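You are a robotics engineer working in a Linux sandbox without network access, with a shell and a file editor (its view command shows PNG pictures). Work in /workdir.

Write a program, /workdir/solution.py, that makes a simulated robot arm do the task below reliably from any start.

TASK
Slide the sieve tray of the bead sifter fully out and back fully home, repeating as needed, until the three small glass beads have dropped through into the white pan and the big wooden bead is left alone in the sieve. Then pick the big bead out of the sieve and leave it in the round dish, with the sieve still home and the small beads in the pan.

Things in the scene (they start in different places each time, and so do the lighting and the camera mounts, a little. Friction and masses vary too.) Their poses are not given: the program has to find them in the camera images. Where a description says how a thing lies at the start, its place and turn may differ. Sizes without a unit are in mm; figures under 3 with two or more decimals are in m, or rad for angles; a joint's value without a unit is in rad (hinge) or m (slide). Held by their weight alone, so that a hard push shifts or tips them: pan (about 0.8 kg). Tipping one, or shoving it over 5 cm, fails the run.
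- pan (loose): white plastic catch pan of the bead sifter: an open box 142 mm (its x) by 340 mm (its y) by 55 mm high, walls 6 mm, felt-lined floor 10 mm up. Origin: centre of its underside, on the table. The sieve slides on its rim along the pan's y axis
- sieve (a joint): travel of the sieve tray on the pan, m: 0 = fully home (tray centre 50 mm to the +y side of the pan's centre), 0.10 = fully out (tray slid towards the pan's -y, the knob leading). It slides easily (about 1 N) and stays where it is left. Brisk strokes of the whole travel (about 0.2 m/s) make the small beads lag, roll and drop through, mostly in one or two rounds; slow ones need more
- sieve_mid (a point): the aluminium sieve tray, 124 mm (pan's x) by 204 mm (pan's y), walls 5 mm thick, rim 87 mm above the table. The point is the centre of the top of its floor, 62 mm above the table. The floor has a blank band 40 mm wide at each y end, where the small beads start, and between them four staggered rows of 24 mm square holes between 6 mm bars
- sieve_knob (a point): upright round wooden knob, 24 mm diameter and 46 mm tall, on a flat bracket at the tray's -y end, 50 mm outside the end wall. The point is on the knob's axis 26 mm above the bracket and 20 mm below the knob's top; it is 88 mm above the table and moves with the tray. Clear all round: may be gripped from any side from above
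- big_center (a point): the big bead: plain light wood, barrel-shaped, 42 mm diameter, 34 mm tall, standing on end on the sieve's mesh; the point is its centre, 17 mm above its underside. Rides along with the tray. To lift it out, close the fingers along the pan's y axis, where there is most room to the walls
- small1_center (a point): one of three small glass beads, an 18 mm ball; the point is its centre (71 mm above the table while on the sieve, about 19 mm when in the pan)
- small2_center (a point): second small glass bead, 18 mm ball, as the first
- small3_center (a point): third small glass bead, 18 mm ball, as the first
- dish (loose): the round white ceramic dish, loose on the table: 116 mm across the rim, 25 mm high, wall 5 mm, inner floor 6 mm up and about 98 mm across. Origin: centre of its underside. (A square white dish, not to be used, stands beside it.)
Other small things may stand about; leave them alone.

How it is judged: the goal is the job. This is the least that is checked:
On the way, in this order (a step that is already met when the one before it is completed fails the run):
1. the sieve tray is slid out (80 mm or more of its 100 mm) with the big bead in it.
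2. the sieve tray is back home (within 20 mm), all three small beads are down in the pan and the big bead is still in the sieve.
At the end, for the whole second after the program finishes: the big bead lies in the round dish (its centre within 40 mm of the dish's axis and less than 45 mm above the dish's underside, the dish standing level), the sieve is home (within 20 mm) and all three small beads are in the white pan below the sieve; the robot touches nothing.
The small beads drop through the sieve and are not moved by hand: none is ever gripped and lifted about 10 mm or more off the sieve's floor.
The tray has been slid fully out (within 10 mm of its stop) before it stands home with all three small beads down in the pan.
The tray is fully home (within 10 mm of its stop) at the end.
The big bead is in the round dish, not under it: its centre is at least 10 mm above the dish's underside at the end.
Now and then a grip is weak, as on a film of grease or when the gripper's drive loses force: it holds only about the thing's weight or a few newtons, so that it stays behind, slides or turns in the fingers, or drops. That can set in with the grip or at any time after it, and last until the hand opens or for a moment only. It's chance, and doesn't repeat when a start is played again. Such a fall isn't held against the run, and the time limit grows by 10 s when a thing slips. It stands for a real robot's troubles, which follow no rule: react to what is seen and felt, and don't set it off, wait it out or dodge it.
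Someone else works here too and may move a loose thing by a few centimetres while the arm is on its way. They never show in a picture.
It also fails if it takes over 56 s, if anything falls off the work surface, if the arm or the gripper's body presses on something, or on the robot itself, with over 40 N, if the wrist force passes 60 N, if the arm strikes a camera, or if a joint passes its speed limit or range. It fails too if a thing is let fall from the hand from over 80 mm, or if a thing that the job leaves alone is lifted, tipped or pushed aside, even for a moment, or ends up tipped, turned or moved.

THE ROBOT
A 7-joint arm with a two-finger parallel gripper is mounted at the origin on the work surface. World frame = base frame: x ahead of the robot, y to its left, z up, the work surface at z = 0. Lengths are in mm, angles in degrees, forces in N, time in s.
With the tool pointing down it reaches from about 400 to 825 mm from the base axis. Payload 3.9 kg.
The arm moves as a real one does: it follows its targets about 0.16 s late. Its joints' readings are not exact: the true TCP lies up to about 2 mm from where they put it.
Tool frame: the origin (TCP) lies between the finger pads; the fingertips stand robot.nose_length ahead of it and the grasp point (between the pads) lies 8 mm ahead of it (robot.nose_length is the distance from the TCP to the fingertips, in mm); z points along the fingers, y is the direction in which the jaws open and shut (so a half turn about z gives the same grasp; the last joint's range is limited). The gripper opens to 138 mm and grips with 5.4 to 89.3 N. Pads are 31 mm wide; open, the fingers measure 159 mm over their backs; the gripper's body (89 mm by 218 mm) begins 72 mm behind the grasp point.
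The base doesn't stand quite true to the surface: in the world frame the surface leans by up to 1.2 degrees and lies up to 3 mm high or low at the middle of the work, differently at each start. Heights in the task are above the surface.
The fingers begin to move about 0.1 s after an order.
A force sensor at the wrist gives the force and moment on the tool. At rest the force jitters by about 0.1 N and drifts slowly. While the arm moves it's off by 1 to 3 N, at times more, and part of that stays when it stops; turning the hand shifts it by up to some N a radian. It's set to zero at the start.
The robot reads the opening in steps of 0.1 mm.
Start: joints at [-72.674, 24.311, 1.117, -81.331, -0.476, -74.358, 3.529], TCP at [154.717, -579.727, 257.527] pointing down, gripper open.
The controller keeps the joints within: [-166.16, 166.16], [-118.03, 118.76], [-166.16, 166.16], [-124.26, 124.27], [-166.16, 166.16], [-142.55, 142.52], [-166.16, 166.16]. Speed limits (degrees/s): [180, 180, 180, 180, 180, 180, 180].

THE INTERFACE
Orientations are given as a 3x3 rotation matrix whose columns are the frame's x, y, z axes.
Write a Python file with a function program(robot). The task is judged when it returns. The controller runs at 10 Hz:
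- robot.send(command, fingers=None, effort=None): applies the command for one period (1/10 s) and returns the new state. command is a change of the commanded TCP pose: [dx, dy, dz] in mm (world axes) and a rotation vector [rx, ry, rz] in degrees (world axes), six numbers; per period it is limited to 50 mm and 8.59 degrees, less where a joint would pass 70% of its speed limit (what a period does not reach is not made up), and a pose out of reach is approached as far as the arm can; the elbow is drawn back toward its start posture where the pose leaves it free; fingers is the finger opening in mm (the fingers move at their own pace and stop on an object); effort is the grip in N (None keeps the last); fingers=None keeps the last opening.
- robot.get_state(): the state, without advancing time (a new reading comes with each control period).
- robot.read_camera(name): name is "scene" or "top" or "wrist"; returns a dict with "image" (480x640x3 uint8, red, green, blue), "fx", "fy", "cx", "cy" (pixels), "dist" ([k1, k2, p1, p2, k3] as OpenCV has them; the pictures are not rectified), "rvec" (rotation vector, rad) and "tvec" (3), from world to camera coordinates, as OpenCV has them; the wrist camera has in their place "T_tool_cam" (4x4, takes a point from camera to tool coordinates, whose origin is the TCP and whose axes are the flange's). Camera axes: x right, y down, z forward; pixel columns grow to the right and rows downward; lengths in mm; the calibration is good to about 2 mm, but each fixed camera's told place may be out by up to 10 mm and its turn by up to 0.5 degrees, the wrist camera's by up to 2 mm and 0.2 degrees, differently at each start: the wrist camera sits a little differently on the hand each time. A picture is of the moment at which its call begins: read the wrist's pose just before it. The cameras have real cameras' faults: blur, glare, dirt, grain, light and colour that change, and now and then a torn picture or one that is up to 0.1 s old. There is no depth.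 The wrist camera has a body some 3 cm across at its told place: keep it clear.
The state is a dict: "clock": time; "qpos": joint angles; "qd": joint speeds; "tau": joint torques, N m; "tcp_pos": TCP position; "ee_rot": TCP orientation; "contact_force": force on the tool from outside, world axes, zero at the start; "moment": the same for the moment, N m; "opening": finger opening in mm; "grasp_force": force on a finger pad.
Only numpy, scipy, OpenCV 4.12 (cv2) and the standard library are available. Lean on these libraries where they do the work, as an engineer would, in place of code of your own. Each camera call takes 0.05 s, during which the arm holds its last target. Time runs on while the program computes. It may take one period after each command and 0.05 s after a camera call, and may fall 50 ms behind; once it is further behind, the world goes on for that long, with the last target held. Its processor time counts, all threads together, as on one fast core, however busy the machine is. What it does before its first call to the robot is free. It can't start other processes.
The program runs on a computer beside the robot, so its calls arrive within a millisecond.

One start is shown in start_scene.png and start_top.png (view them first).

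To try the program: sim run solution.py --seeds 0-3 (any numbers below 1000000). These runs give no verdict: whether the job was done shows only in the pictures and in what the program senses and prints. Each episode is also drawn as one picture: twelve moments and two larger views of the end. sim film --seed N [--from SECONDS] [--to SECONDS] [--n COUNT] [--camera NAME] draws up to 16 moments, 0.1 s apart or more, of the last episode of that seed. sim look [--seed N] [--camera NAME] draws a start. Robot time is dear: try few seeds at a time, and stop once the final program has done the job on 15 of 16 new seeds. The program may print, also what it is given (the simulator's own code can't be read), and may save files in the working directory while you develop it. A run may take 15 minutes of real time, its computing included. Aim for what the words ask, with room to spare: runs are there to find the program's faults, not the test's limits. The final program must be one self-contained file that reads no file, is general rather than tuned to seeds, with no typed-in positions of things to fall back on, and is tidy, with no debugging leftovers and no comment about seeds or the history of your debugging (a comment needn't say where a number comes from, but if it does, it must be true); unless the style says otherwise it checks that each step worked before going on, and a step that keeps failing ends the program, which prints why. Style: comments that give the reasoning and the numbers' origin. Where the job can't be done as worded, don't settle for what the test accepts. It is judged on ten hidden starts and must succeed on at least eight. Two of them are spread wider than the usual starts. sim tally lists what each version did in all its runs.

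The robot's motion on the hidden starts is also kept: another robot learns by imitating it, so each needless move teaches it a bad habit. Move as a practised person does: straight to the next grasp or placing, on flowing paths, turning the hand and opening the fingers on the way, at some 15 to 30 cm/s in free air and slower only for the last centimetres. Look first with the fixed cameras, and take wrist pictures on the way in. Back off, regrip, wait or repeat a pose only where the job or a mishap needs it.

View /workdir/start_scene.png

View /workdir/start_top.png

```bash
cd /workdir; ls -la; sim --help; sim run --help; sim look --help; sim film --help; nproc; python3 -c "import cv2,scipy,numpy;print(cv2.__version__,scipy.__version__,numpy.__version__)"; pip list 2>/dev/null
```

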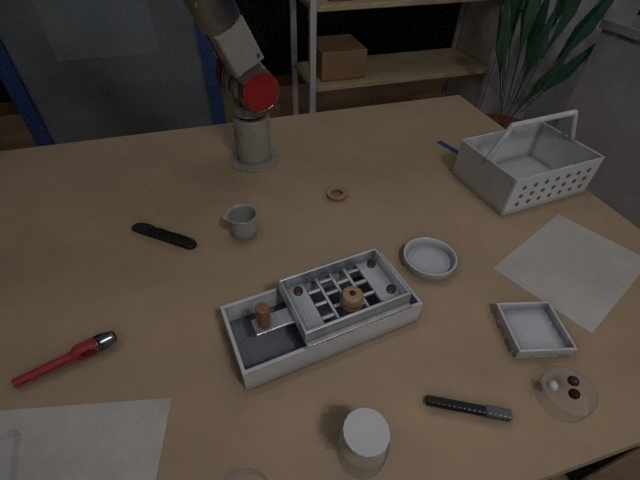

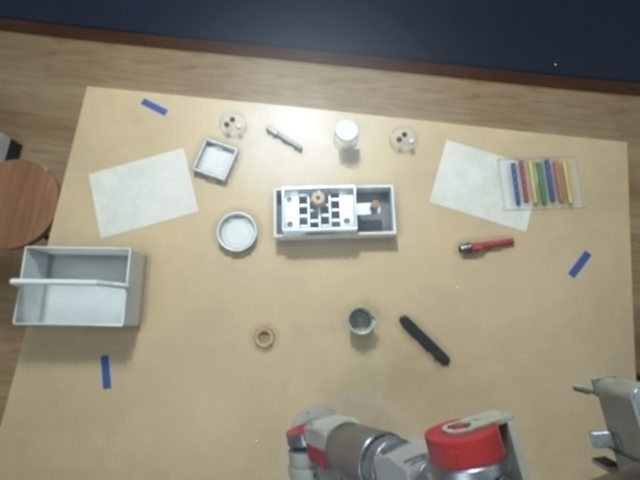

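```text
total 668
drwxr-xr-x  3 agent agent   4096 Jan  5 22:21 .
drwxr-xr-x 23 root  root    4096 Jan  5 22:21 ..
drwxr-xr-x  2 agent agent   4096 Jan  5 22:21 pics
-rw-r--r--  1 agent agent 369478 Jan  1  1970 start_scene.png
-rw-r--r--  1 agent agent 298033 Jan  1  1970 start_top.png
usage: sim [-h] {run,look,film,tally} ...

positional arguments:
  {run,look,film,tally}

options:
  -h, --help            show this help message and exit
usage: sim run [-h] [--seeds SEEDS] [--film] program

positional arguments:
  program

options:
  -h, --help     show this help message and exit
  --seeds SEEDS
  --film
usage: sim look [-h] [--seed SEED] [--camera CAMERA]

options:
  -h, --help       show this help message and exit
  --seed SEED
  --camera CAMERA
usage: sim film [-h] [--seed SEED] [--from START] [--to STOP] [--n N]
                [--camera CAMERA]

options:
  -h, --help       show this help message and exit
  --seed SEED
  --from START
  --to STOP
  --n N
  --camera CAMERA
4
4.12.0 1.16.1 2.3.5
```

```bash
cd /workdir; mkdir -p data; cat > cap.py <<'E'
import numpy as np, pickle, glob
def program(robot):
    s=robot.get_state()
    d={n:[robot.read_camera(n) for i in range(3)] for n in ("scene","top","wrist")}
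    d['state']=s
    import time
    k=len(glob.glob('/workdir/data/c*.pkl'))
    name='data/c_%d.pkl'%time.time_ns()
    pickle.dump(d,open(name,'wb'))
    print(name, robot.nose_length)
    if k==0:
        print(s,[a for a in dir(robot) if a[0]!='_'])
        for n in ("scene","top","wrist"): print({k:v for k,v in d[n][0].items() if k!='image'})
E
time sim run cap.py --seeds 0-11; ls data pics
```

```text
seed 0: ran (1.75 s)
  peaks (forces smoothed over 0.04 s; joint_speed as a share of its limit): {'wrist_N': 2.82, 'joint_speed': 0.01}
  printed:
    data/c_1799188023305525028.pkl 19.0
seed 1: ran (1.75 s)
  peaks (forces smoothed over 0.04 s; joint_speed as a share of its limit): {'wrist_N': 3.1, 'joint_speed': 0.02}
  printed:
    data/c_1799188023089997464.pkl 19.0
seed 2: ran (1.75 s)
  peaks (forces smoothed over 0.04 s; joint_speed as a share of its limit): {'wrist_N': 2.79, 'joint_speed': 0.01}
  printed:
    data/c_1799188022874650320.pkl 19.0
seed 3: ran (1.75 s)
  peaks (forces smoothed over 0.04 s; joint_speed as a share of its limit): {'wrist_N': 3.17, 'joint_speed': 0.02}
  printed:
    data/c_1799188022602735475.pkl 19.0
    {'clock': 0.0, 'qpos': array([-72.41760183,  24.82086949,   1.48404251, -81.7979943 ,
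            -0.2319848 , -74.21577845,   3.3879327 ]), 'qd': array([ 1.4537722 , -1.92897758, -0.54042157,  1.36633312, -0.78210105,
            0.97807313, -0.0762246 ]), 'tau': array([ -1.47585483, -27.91136124,  -1.97609221,  12.08913622,
            -0.78485584,  -0.13314587,   0.03410075]), 'tcp_pos': array([ 161.17340141, -575.55772232,  248.63375669]), 'ee_rot': array([[ 0.2691136 , -0.96310654,  0.00191406],
           [-0.96299447, -0.26905065,  0.01591851],
           [-0.01481624, -0.00612711, -0.99987146]]), 'contact_force': array([0., 0., 0.]), 'moment': array([-0.00175348, -0.00243765, -0.00372759]), 'grasp_force': 0.0, 'opening': 137.58599999999998} ['Unreachable', 'get_state', 'nose_length', 'read_camera', 'send']
    {'fx': 381.75, 'fy': 381.37, 'cx': 312.84, 'cy': 238.35, 'dist': array([0., 0., 0., 0., 0.]), 'rvec': array([ 2.01455943,  1.47242886, -0.5536164 ]), 'tvec': array([-188.53423659, -310.24644303, 1143.6276277 ])}
    {'fx': 426.4266666666666, 'fy': 426.4266666666666, 'cx': 319.5, 'cy': 239.5, 'dist': array([-0.05,  0.06,  0.  ,  0.  ,  0.  ]), 'rvec': array([ 2.13661039, -2.08918893,  0.19601089]), 'tvec': array([  46.03750473,  491.47350336, 1146.27889643])}
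    {'fx': 391.39, 'fy': 390.83, 'cx': 319.61, 'cy': 235.37, 'dist': array([-5.494e-02,  6.203e-02,  2.200e-04, -4.000e-05, -2.105e-02]), 'T_tool_cam': array([[-4.07740622e-04, -9.59078471e-01, -2.83140106e-01,
             8.44700769e+01],
           [ 9.99999793e-01, -2.50375773e-04, -5.91970267e-04,
             9.24939230e+00],
           [ 4.96854516e-04, -2.83140289e-01,  9.59078375e-01,
            -1.59533706e+02],
           [ 0.00000000e+00,  0.00000000e+00,  0.00000000e+00,
             1.00000000e+00]])}
seed 4: ran (1.75 s)
  peaks (forces smoothed over 0.04 s; joint_speed as a share of its limit): {'wrist_N': 3.04, 'joint_speed': 0.01}
  printed:
    data/c_1799188029733549126.pkl 19.0
seed 5: ran (1.75 s)
  peaks (forces smoothed over 0.04 s; joint_speed as a share of its limit): {'wrist_N': 0.26, 'joint_speed': 0.0}
  printed:
    data/c_1799188029501429910.pkl 19.0
seed 6: ran (1.75 s)
  peaks (forces smoothed over 0.04 s; joint_speed as a share of its limit): {'wrist_N': 0.62, 'joint_speed': 0.0}
  printed:
    data/c_1799188029868398012.pkl 19.0
seed 7: ran (1.75 s)
  peaks (forces smoothed over 0.04 s; joint_speed as a share of its limit): {'wrist_N': 3.08, 'joint_speed': 0.02}
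  printed:
    data/c_1799188030036291702.pkl 19.0
seed 8: ran (1.75 s)
  peaks (forces smoothed over 0.04 s; joint_speed as a share of its limit): {'wrist_N': 0.66, 'joint_speed': 0.01}
  printed:
    data/c_1799188036928501882.pkl 19.0
seed 9: ran (1.75 s)
  peaks (forces smoothed over 0.04 s; joint_speed as a share of its limit): {'wrist_N': 0.3, 'joint_speed': 0.0}
  printed:
    data/c_1799188036907348277.pkl 19.0
seed 10: ran (1.75 s)
  peaks (forces smoothed over 0.04 s; joint_speed as a share of its limit): {'wrist_N': 0.29, 'joint_speed': 0.0}
  printed:
    data/c_1799188037212107995.pkl 19.0
seed 11: ran (1.75 s)
  peaks (forces smoothed over 0.04 s; joint_speed as a share of its limit): {'wrist_N': 2.95, 'joint_speed': 0.02}
  printed:
    data/c_1799188036993861299.pkl 19.0
12 run
data:
c_1799188022602735475.pkl
c_1799188022874650320.pkl
c_1799188023089997464.pkl
c_1799188023305525028.pkl
c_1799188029501429910.pkl
c_1799188029733549126.pkl
c_1799188029868398012.pkl
c_1799188030036291702.pkl
c_1799188036907348277.pkl
c_1799188036928501882.pkl
c_1799188036993861299.pkl
c_1799188037212107995.pkl

pics:

real	0m21.664s
user	0m0.026s
sys	0m0.004s
```

```bash
cd /workdir; i=0; for t in 23305525028 23089997464 22874650320 22602735475 29733549126 29501429910 29868398012 30036291702 36928501882 36907348277 37212107995 36993861299; do mv data/c_17991880$t.pkl data/s$i.pkl; i=$((i+1)); done
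cat > v.py <<'E'
import pickle,cv2,numpy as np
D=[pickle.load(open(f'data/s{i}.pkl','rb')) for i in range(12)]
for n in('top','scene','wrist'):
    im=[d[n][0]['image'][...,::-1] for d in D]
    cv2.imwrite(f'pics/all_{n}.png',np.vstack([np.hstack(im[i:i+3]) for i in range(0,12,3)]))
for d in D:
  for n in('top','scene'):
    c=d[n][0];R=cv2.Rodrigues(c['rvec'])[0];print(n,(-R.T@c['tvec']).round(),R[2].round(2),end=' ')
  print(d['state']['tcp_pos'].round())
E
python3 v.py
```

View /workdir/pics/all_top.png

View /workdir/pics/all_scene.png

View /workdir/pics/all_wrist.png

```text
top [ 277.   24. 1202.] [ 0.2   0.01 -0.98] scene [ 995. -125.  660.] [-0.64  0.22 -0.74] [ 161. -575.  249.]
top [ 273.   50. 1222.] [ 0.19  0.   -0.98] scene [1010. -140.  610.] [-0.67  0.25 -0.7 ] [ 156. -577.  249.]
top [ 264.   47. 1228.] [ 0.21 -0.01 -0.98] scene [1010. -116.  639.] [-0.65  0.2  -0.73] [ 160. -576.  249.]
top [ 257.   41. 1221.] [ 0.2   0.01 -0.98] scene [1001. -127.  650.] [-0.63  0.21 -0.75] [ 161. -576.  249.]
top [ 271.   40. 1223.] [ 0.2   0.01 -0.98] scene [1017.  -97.  644.] [-0.68  0.2  -0.7 ] [ 155. -577.  249.]
top [ 268.   38. 1207.] [ 0.2  -0.   -0.98] scene [1004. -139.  641.] [-0.64  0.23 -0.73] [ 161. -574.  254.]
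top [ 309.   30. 1218.] [ 0.17  0.   -0.98] scene [1007. -124.  647.] [-0.65  0.23 -0.72] [ 156. -579.  257.]
top [ 240.   19. 1201.] [ 0.23  0.03 -0.97] scene [ 981. -140.  622.] [-0.64  0.24 -0.73] [ 161. -576.  249.]
top [ 295.   56. 1219.] [ 0.18 -0.03 -0.98] scene [1034. -116.  614.] [-0.7   0.19 -0.69] [ 157. -580.  251.]
top [ 286.   58. 1226.] [ 0.2  -0.01 -0.98] scene [1009. -104.  624.] [-0.67  0.22 -0.71] [ 156. -577.  254.]
top [ 310.   28. 1232.] [ 0.15  0.   -0.99] scene [1007. -114.  636.] [-0.63  0.23 -0.74] [ 156. -576.  254.]
top [ 251.   48. 1225.] [ 0.21  0.01 -0.98] scene [984. -96. 643.] [-0.65  0.18 -0.74] [ 161. -576.  249.]
```

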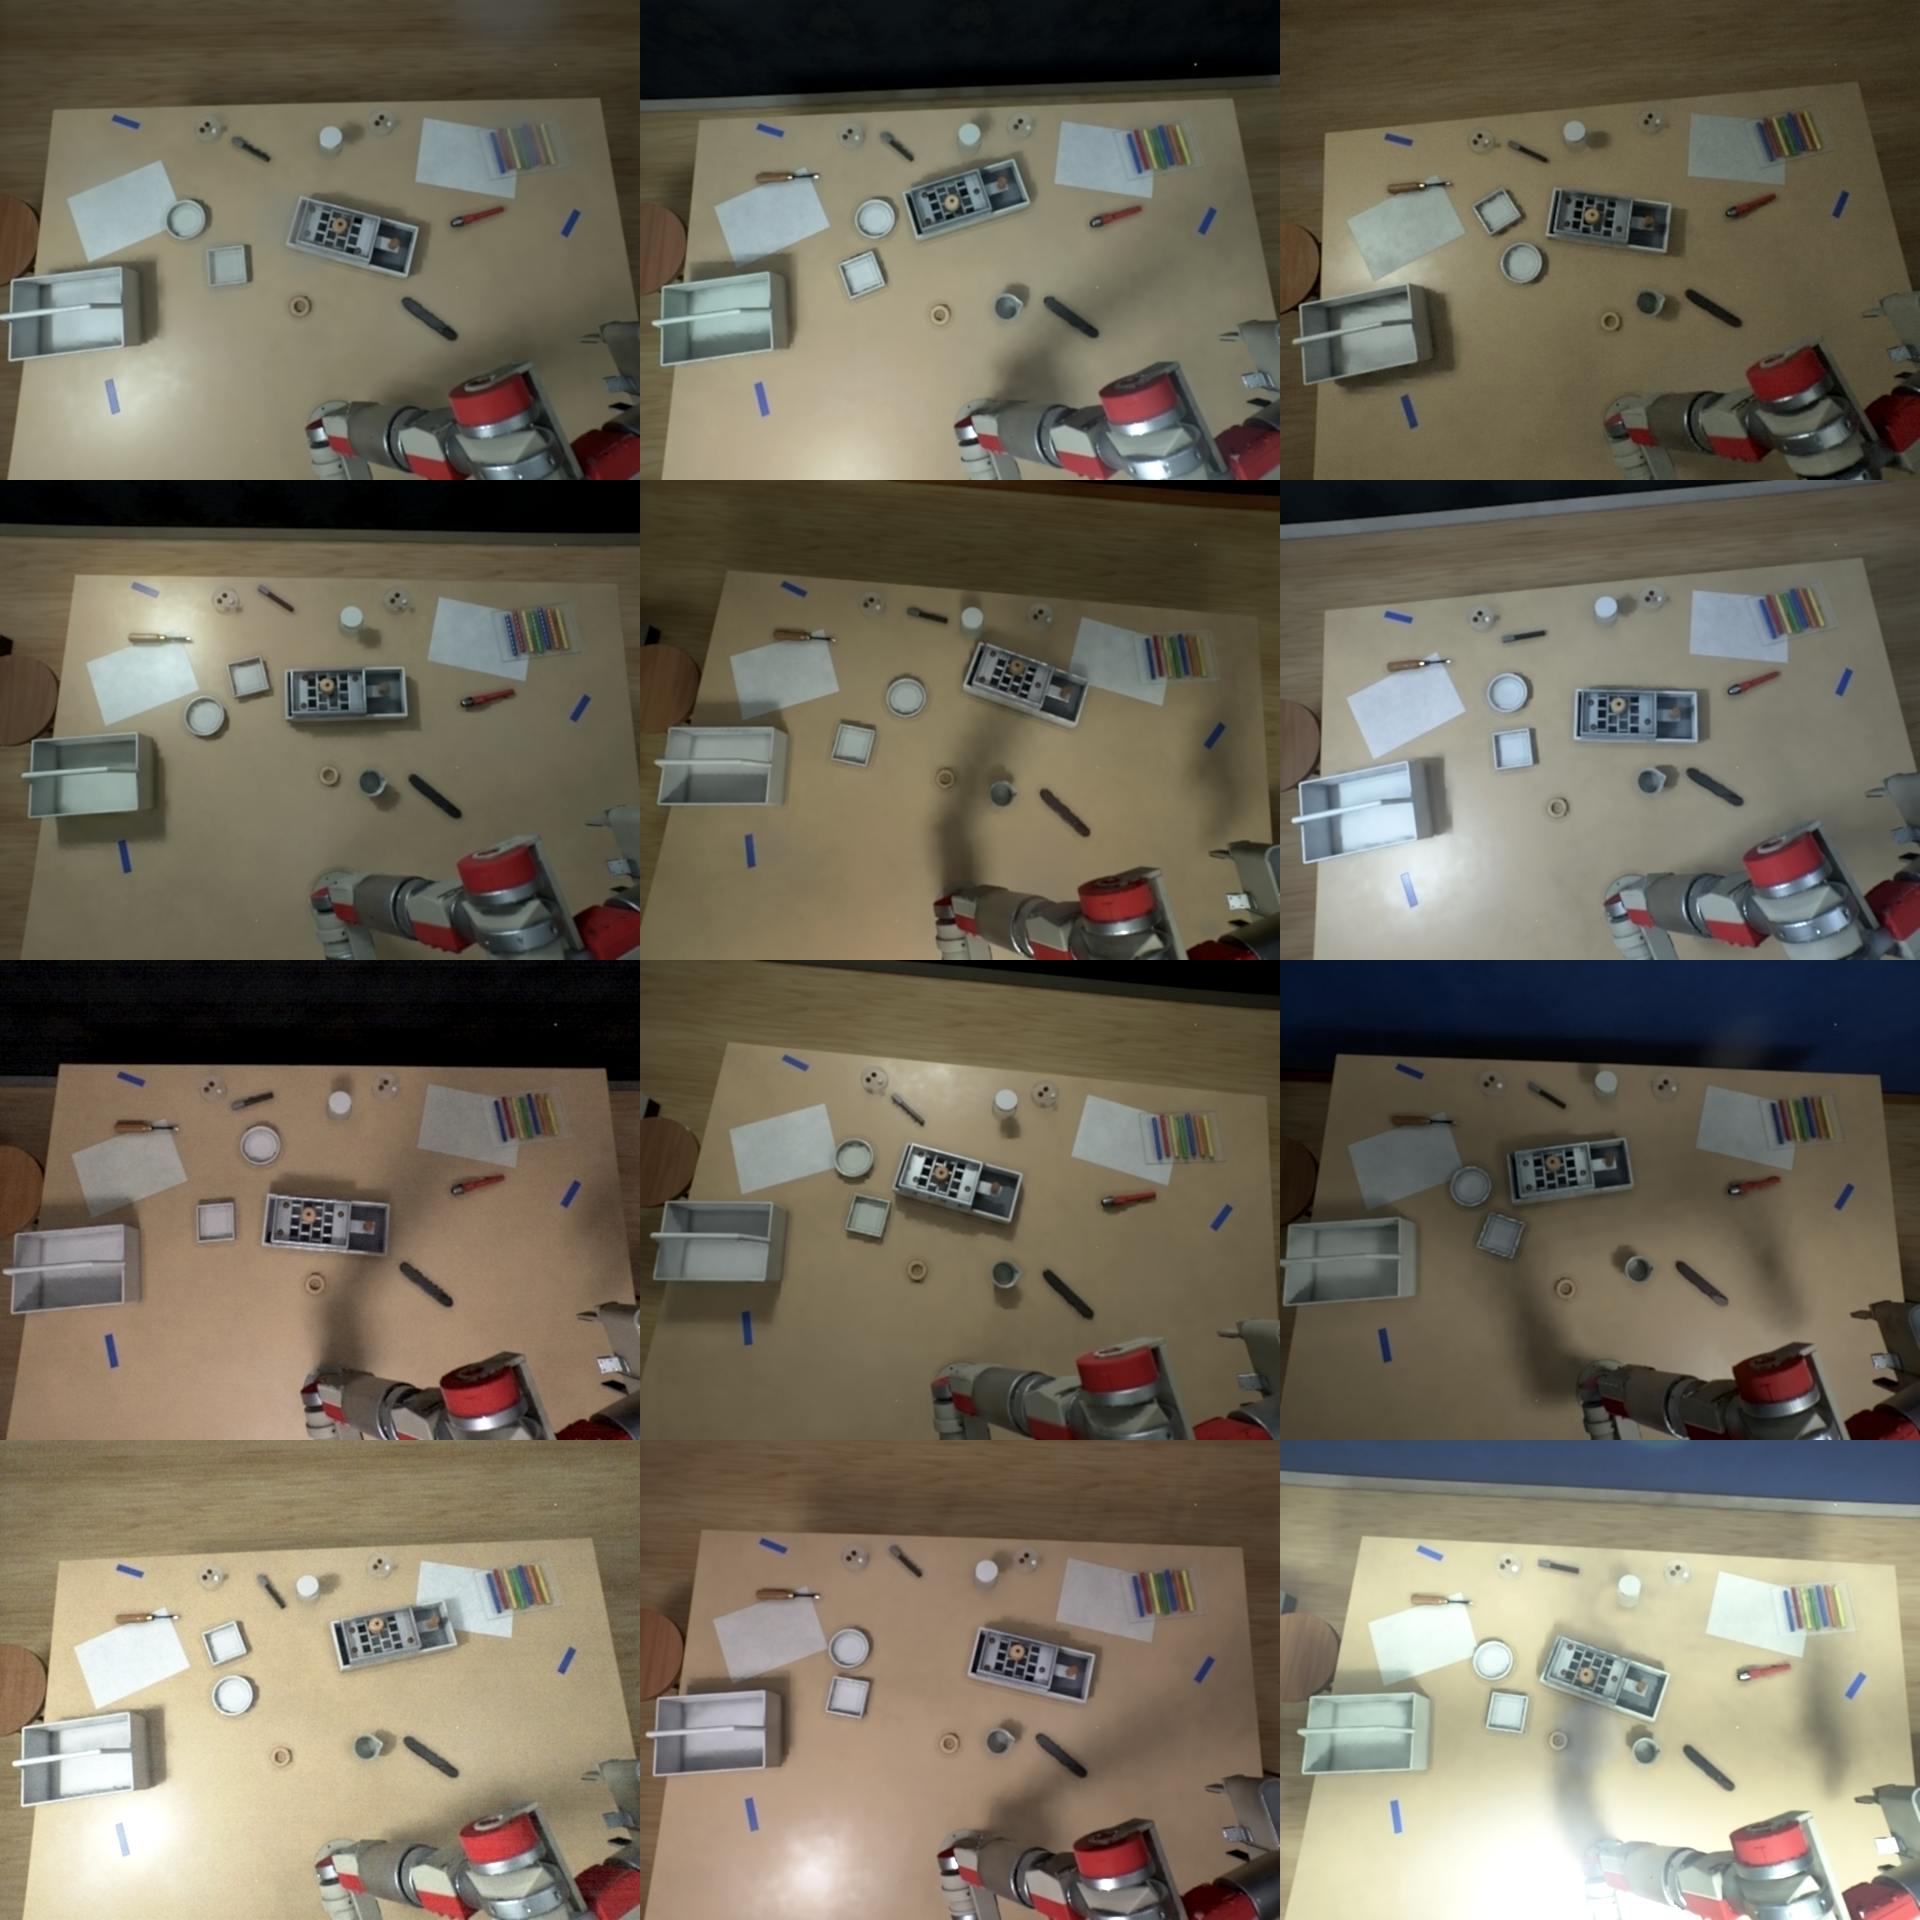

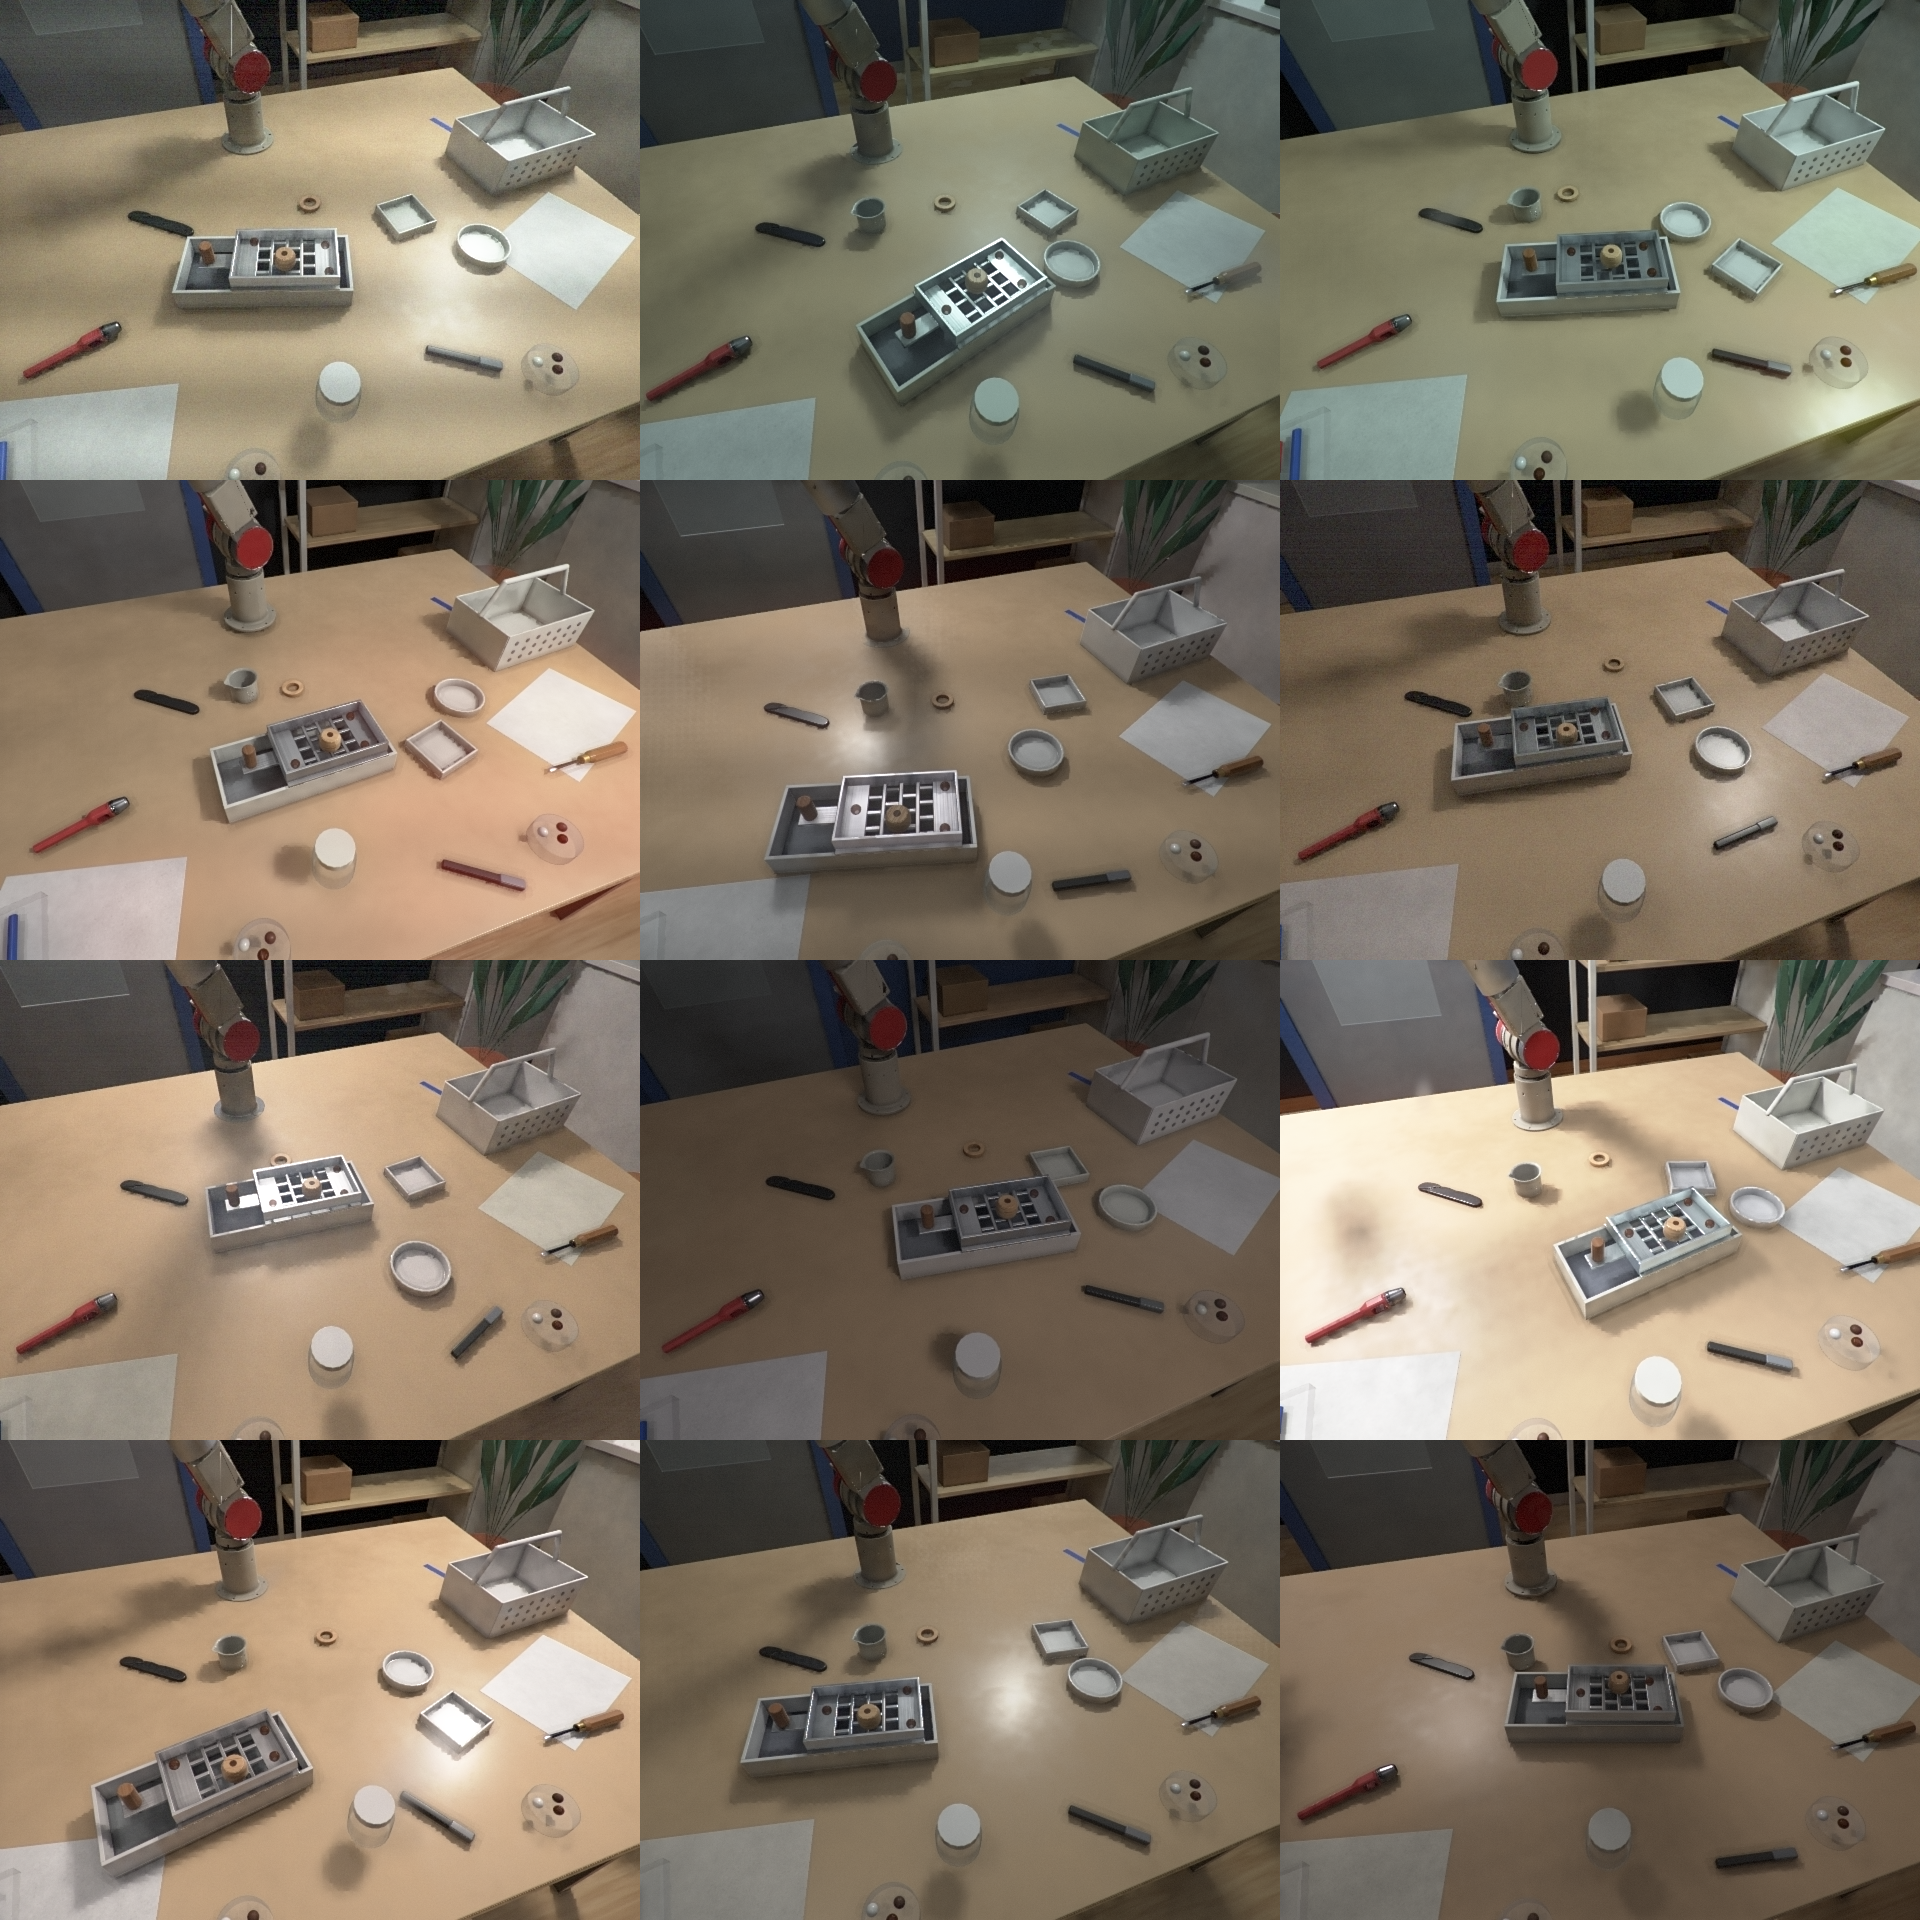

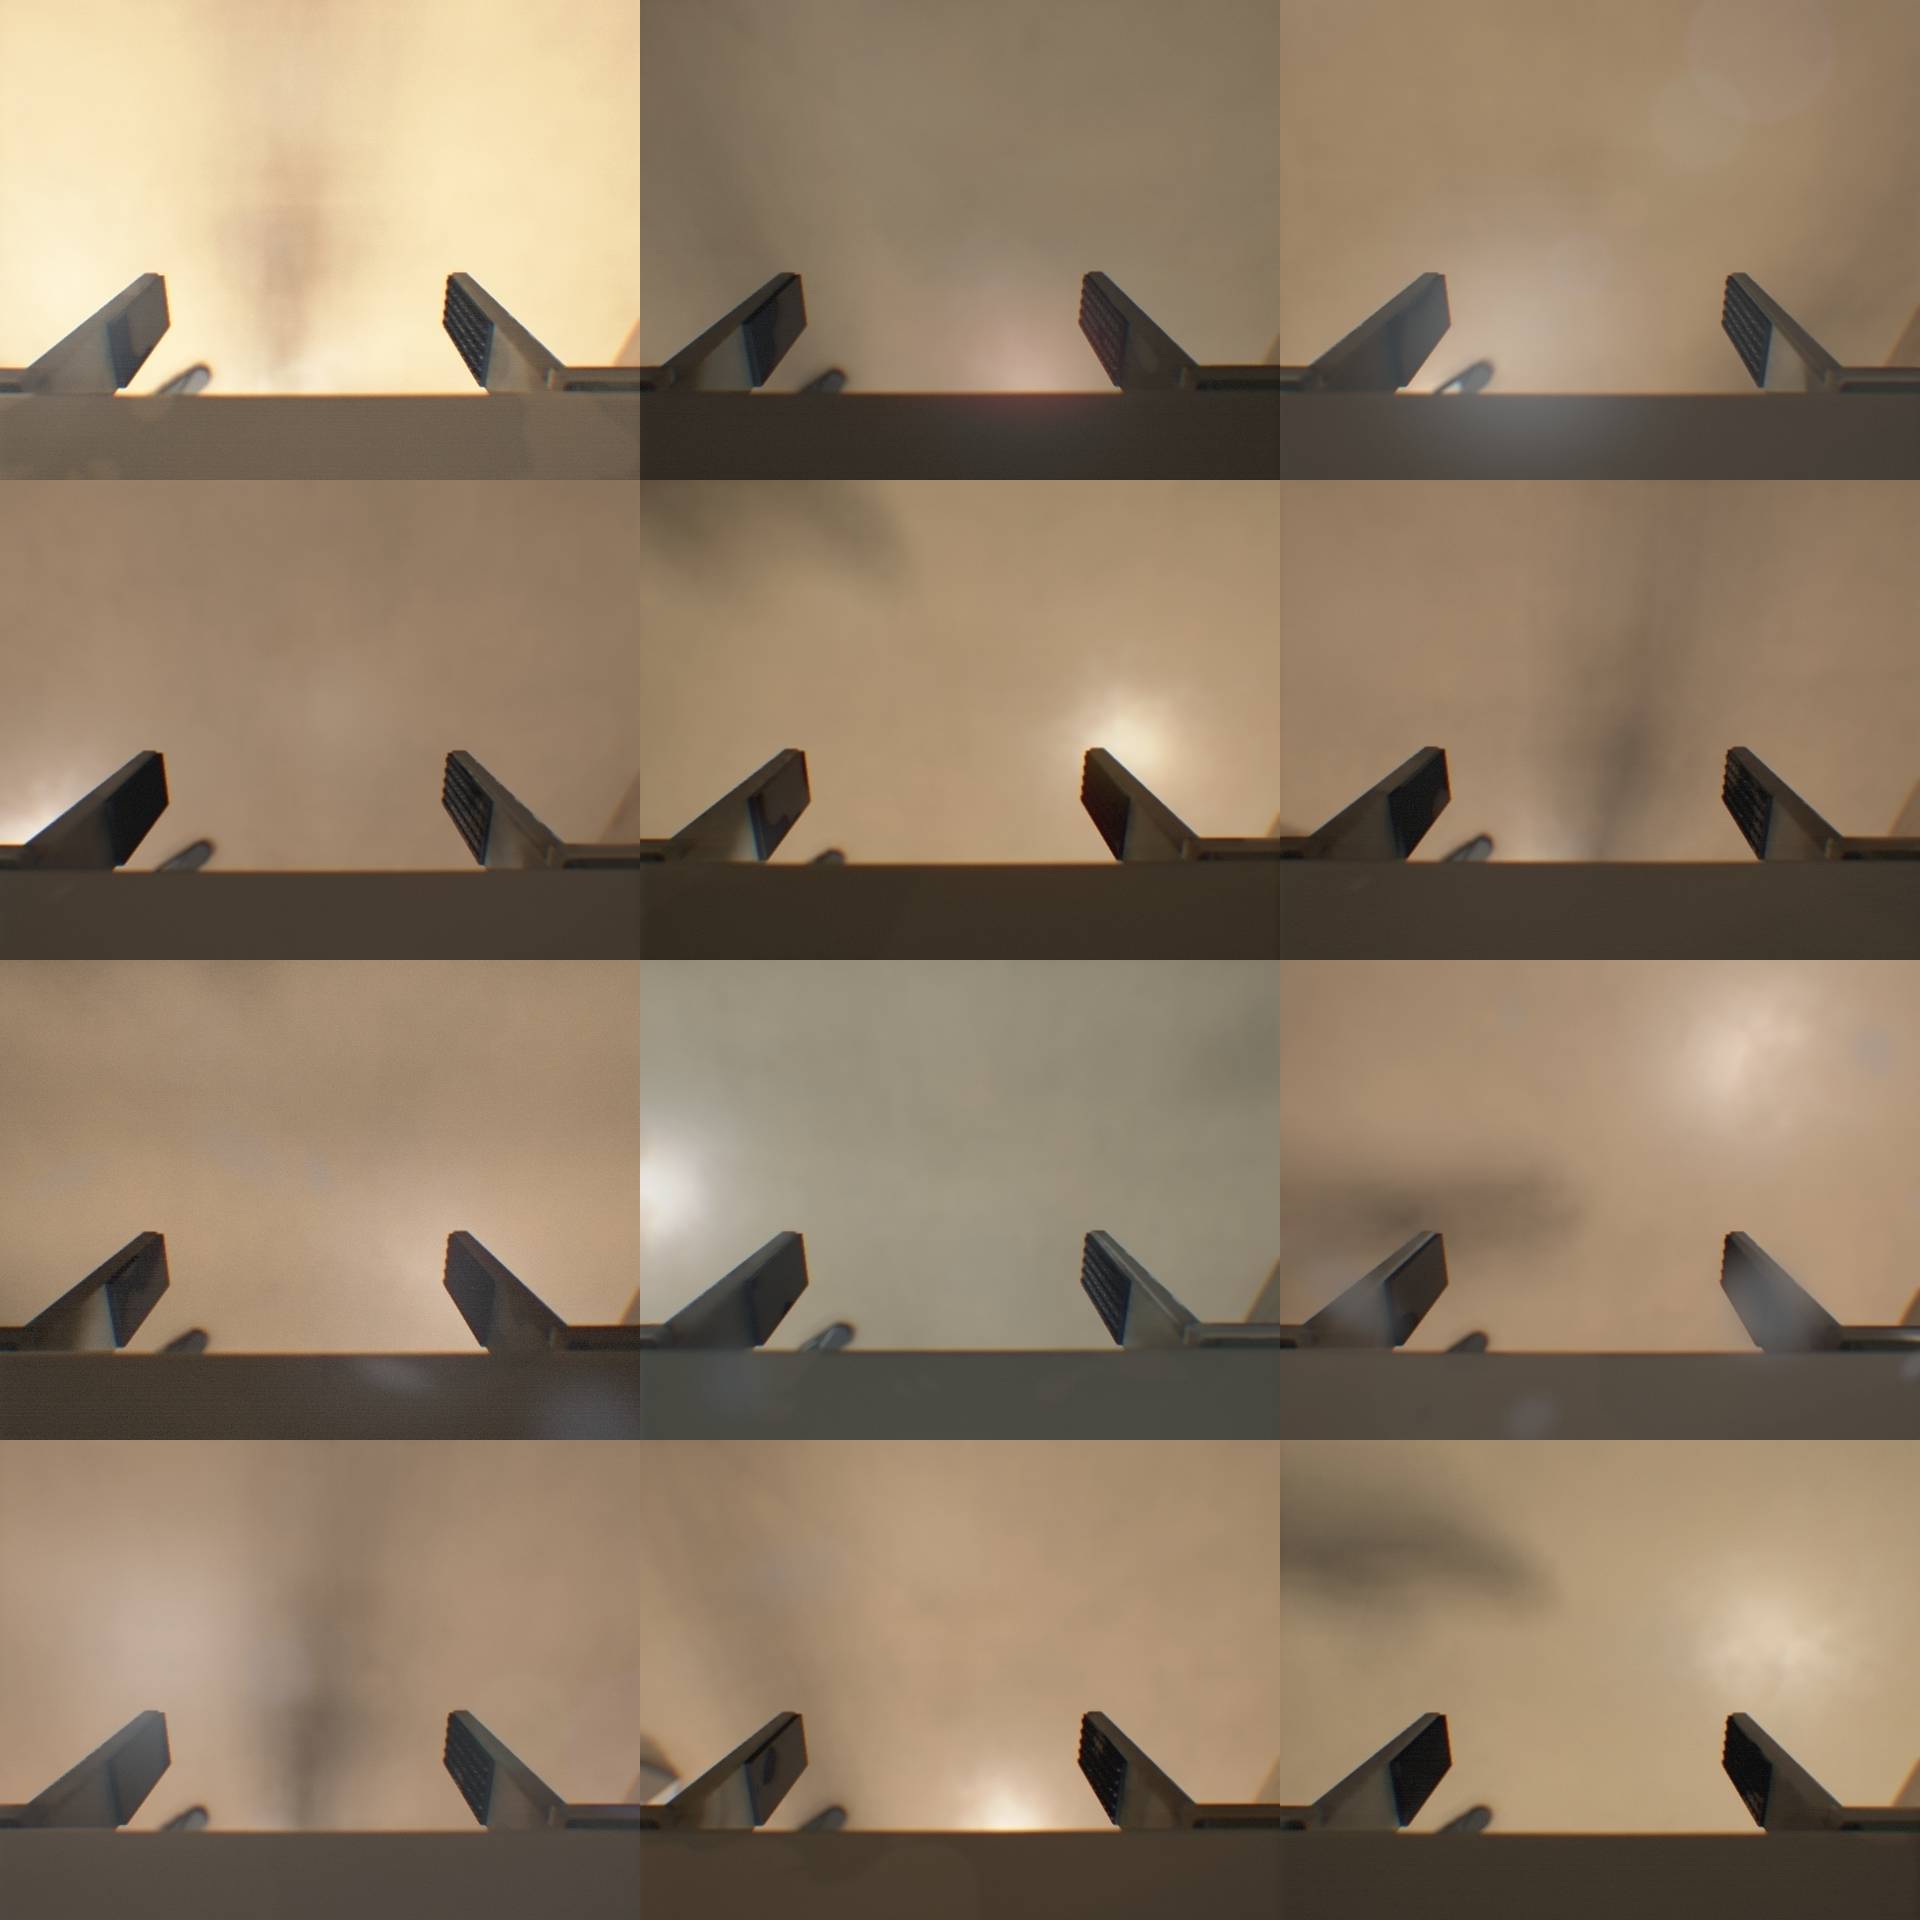

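```bash
cd /workdir; cat > v.py <<'E'
import pickle,cv2,numpy as np
o=[]
for i,(x,y) in {4:(110,250),1:(200,230),9:(80,260),10:(85,210)}.items():
    d=pickle.load(open(f'data/s{i}.pkl','rb'))
    im=np.mean([c['image'] for c in d['scene']],0).astype('uint8')[y:y+180,x:x+240,::-1]
    o.append(cv2.resize(im,None,fx=4,fy=4,interpolation=cv2.INTER_CUBIC))
cv2.imwrite('pics/z.png',np.vstack([np.hstack(o[:2]),np.hstack(o[2:])]))
E
python3 v.py
```

View /workdir/pics/z.png

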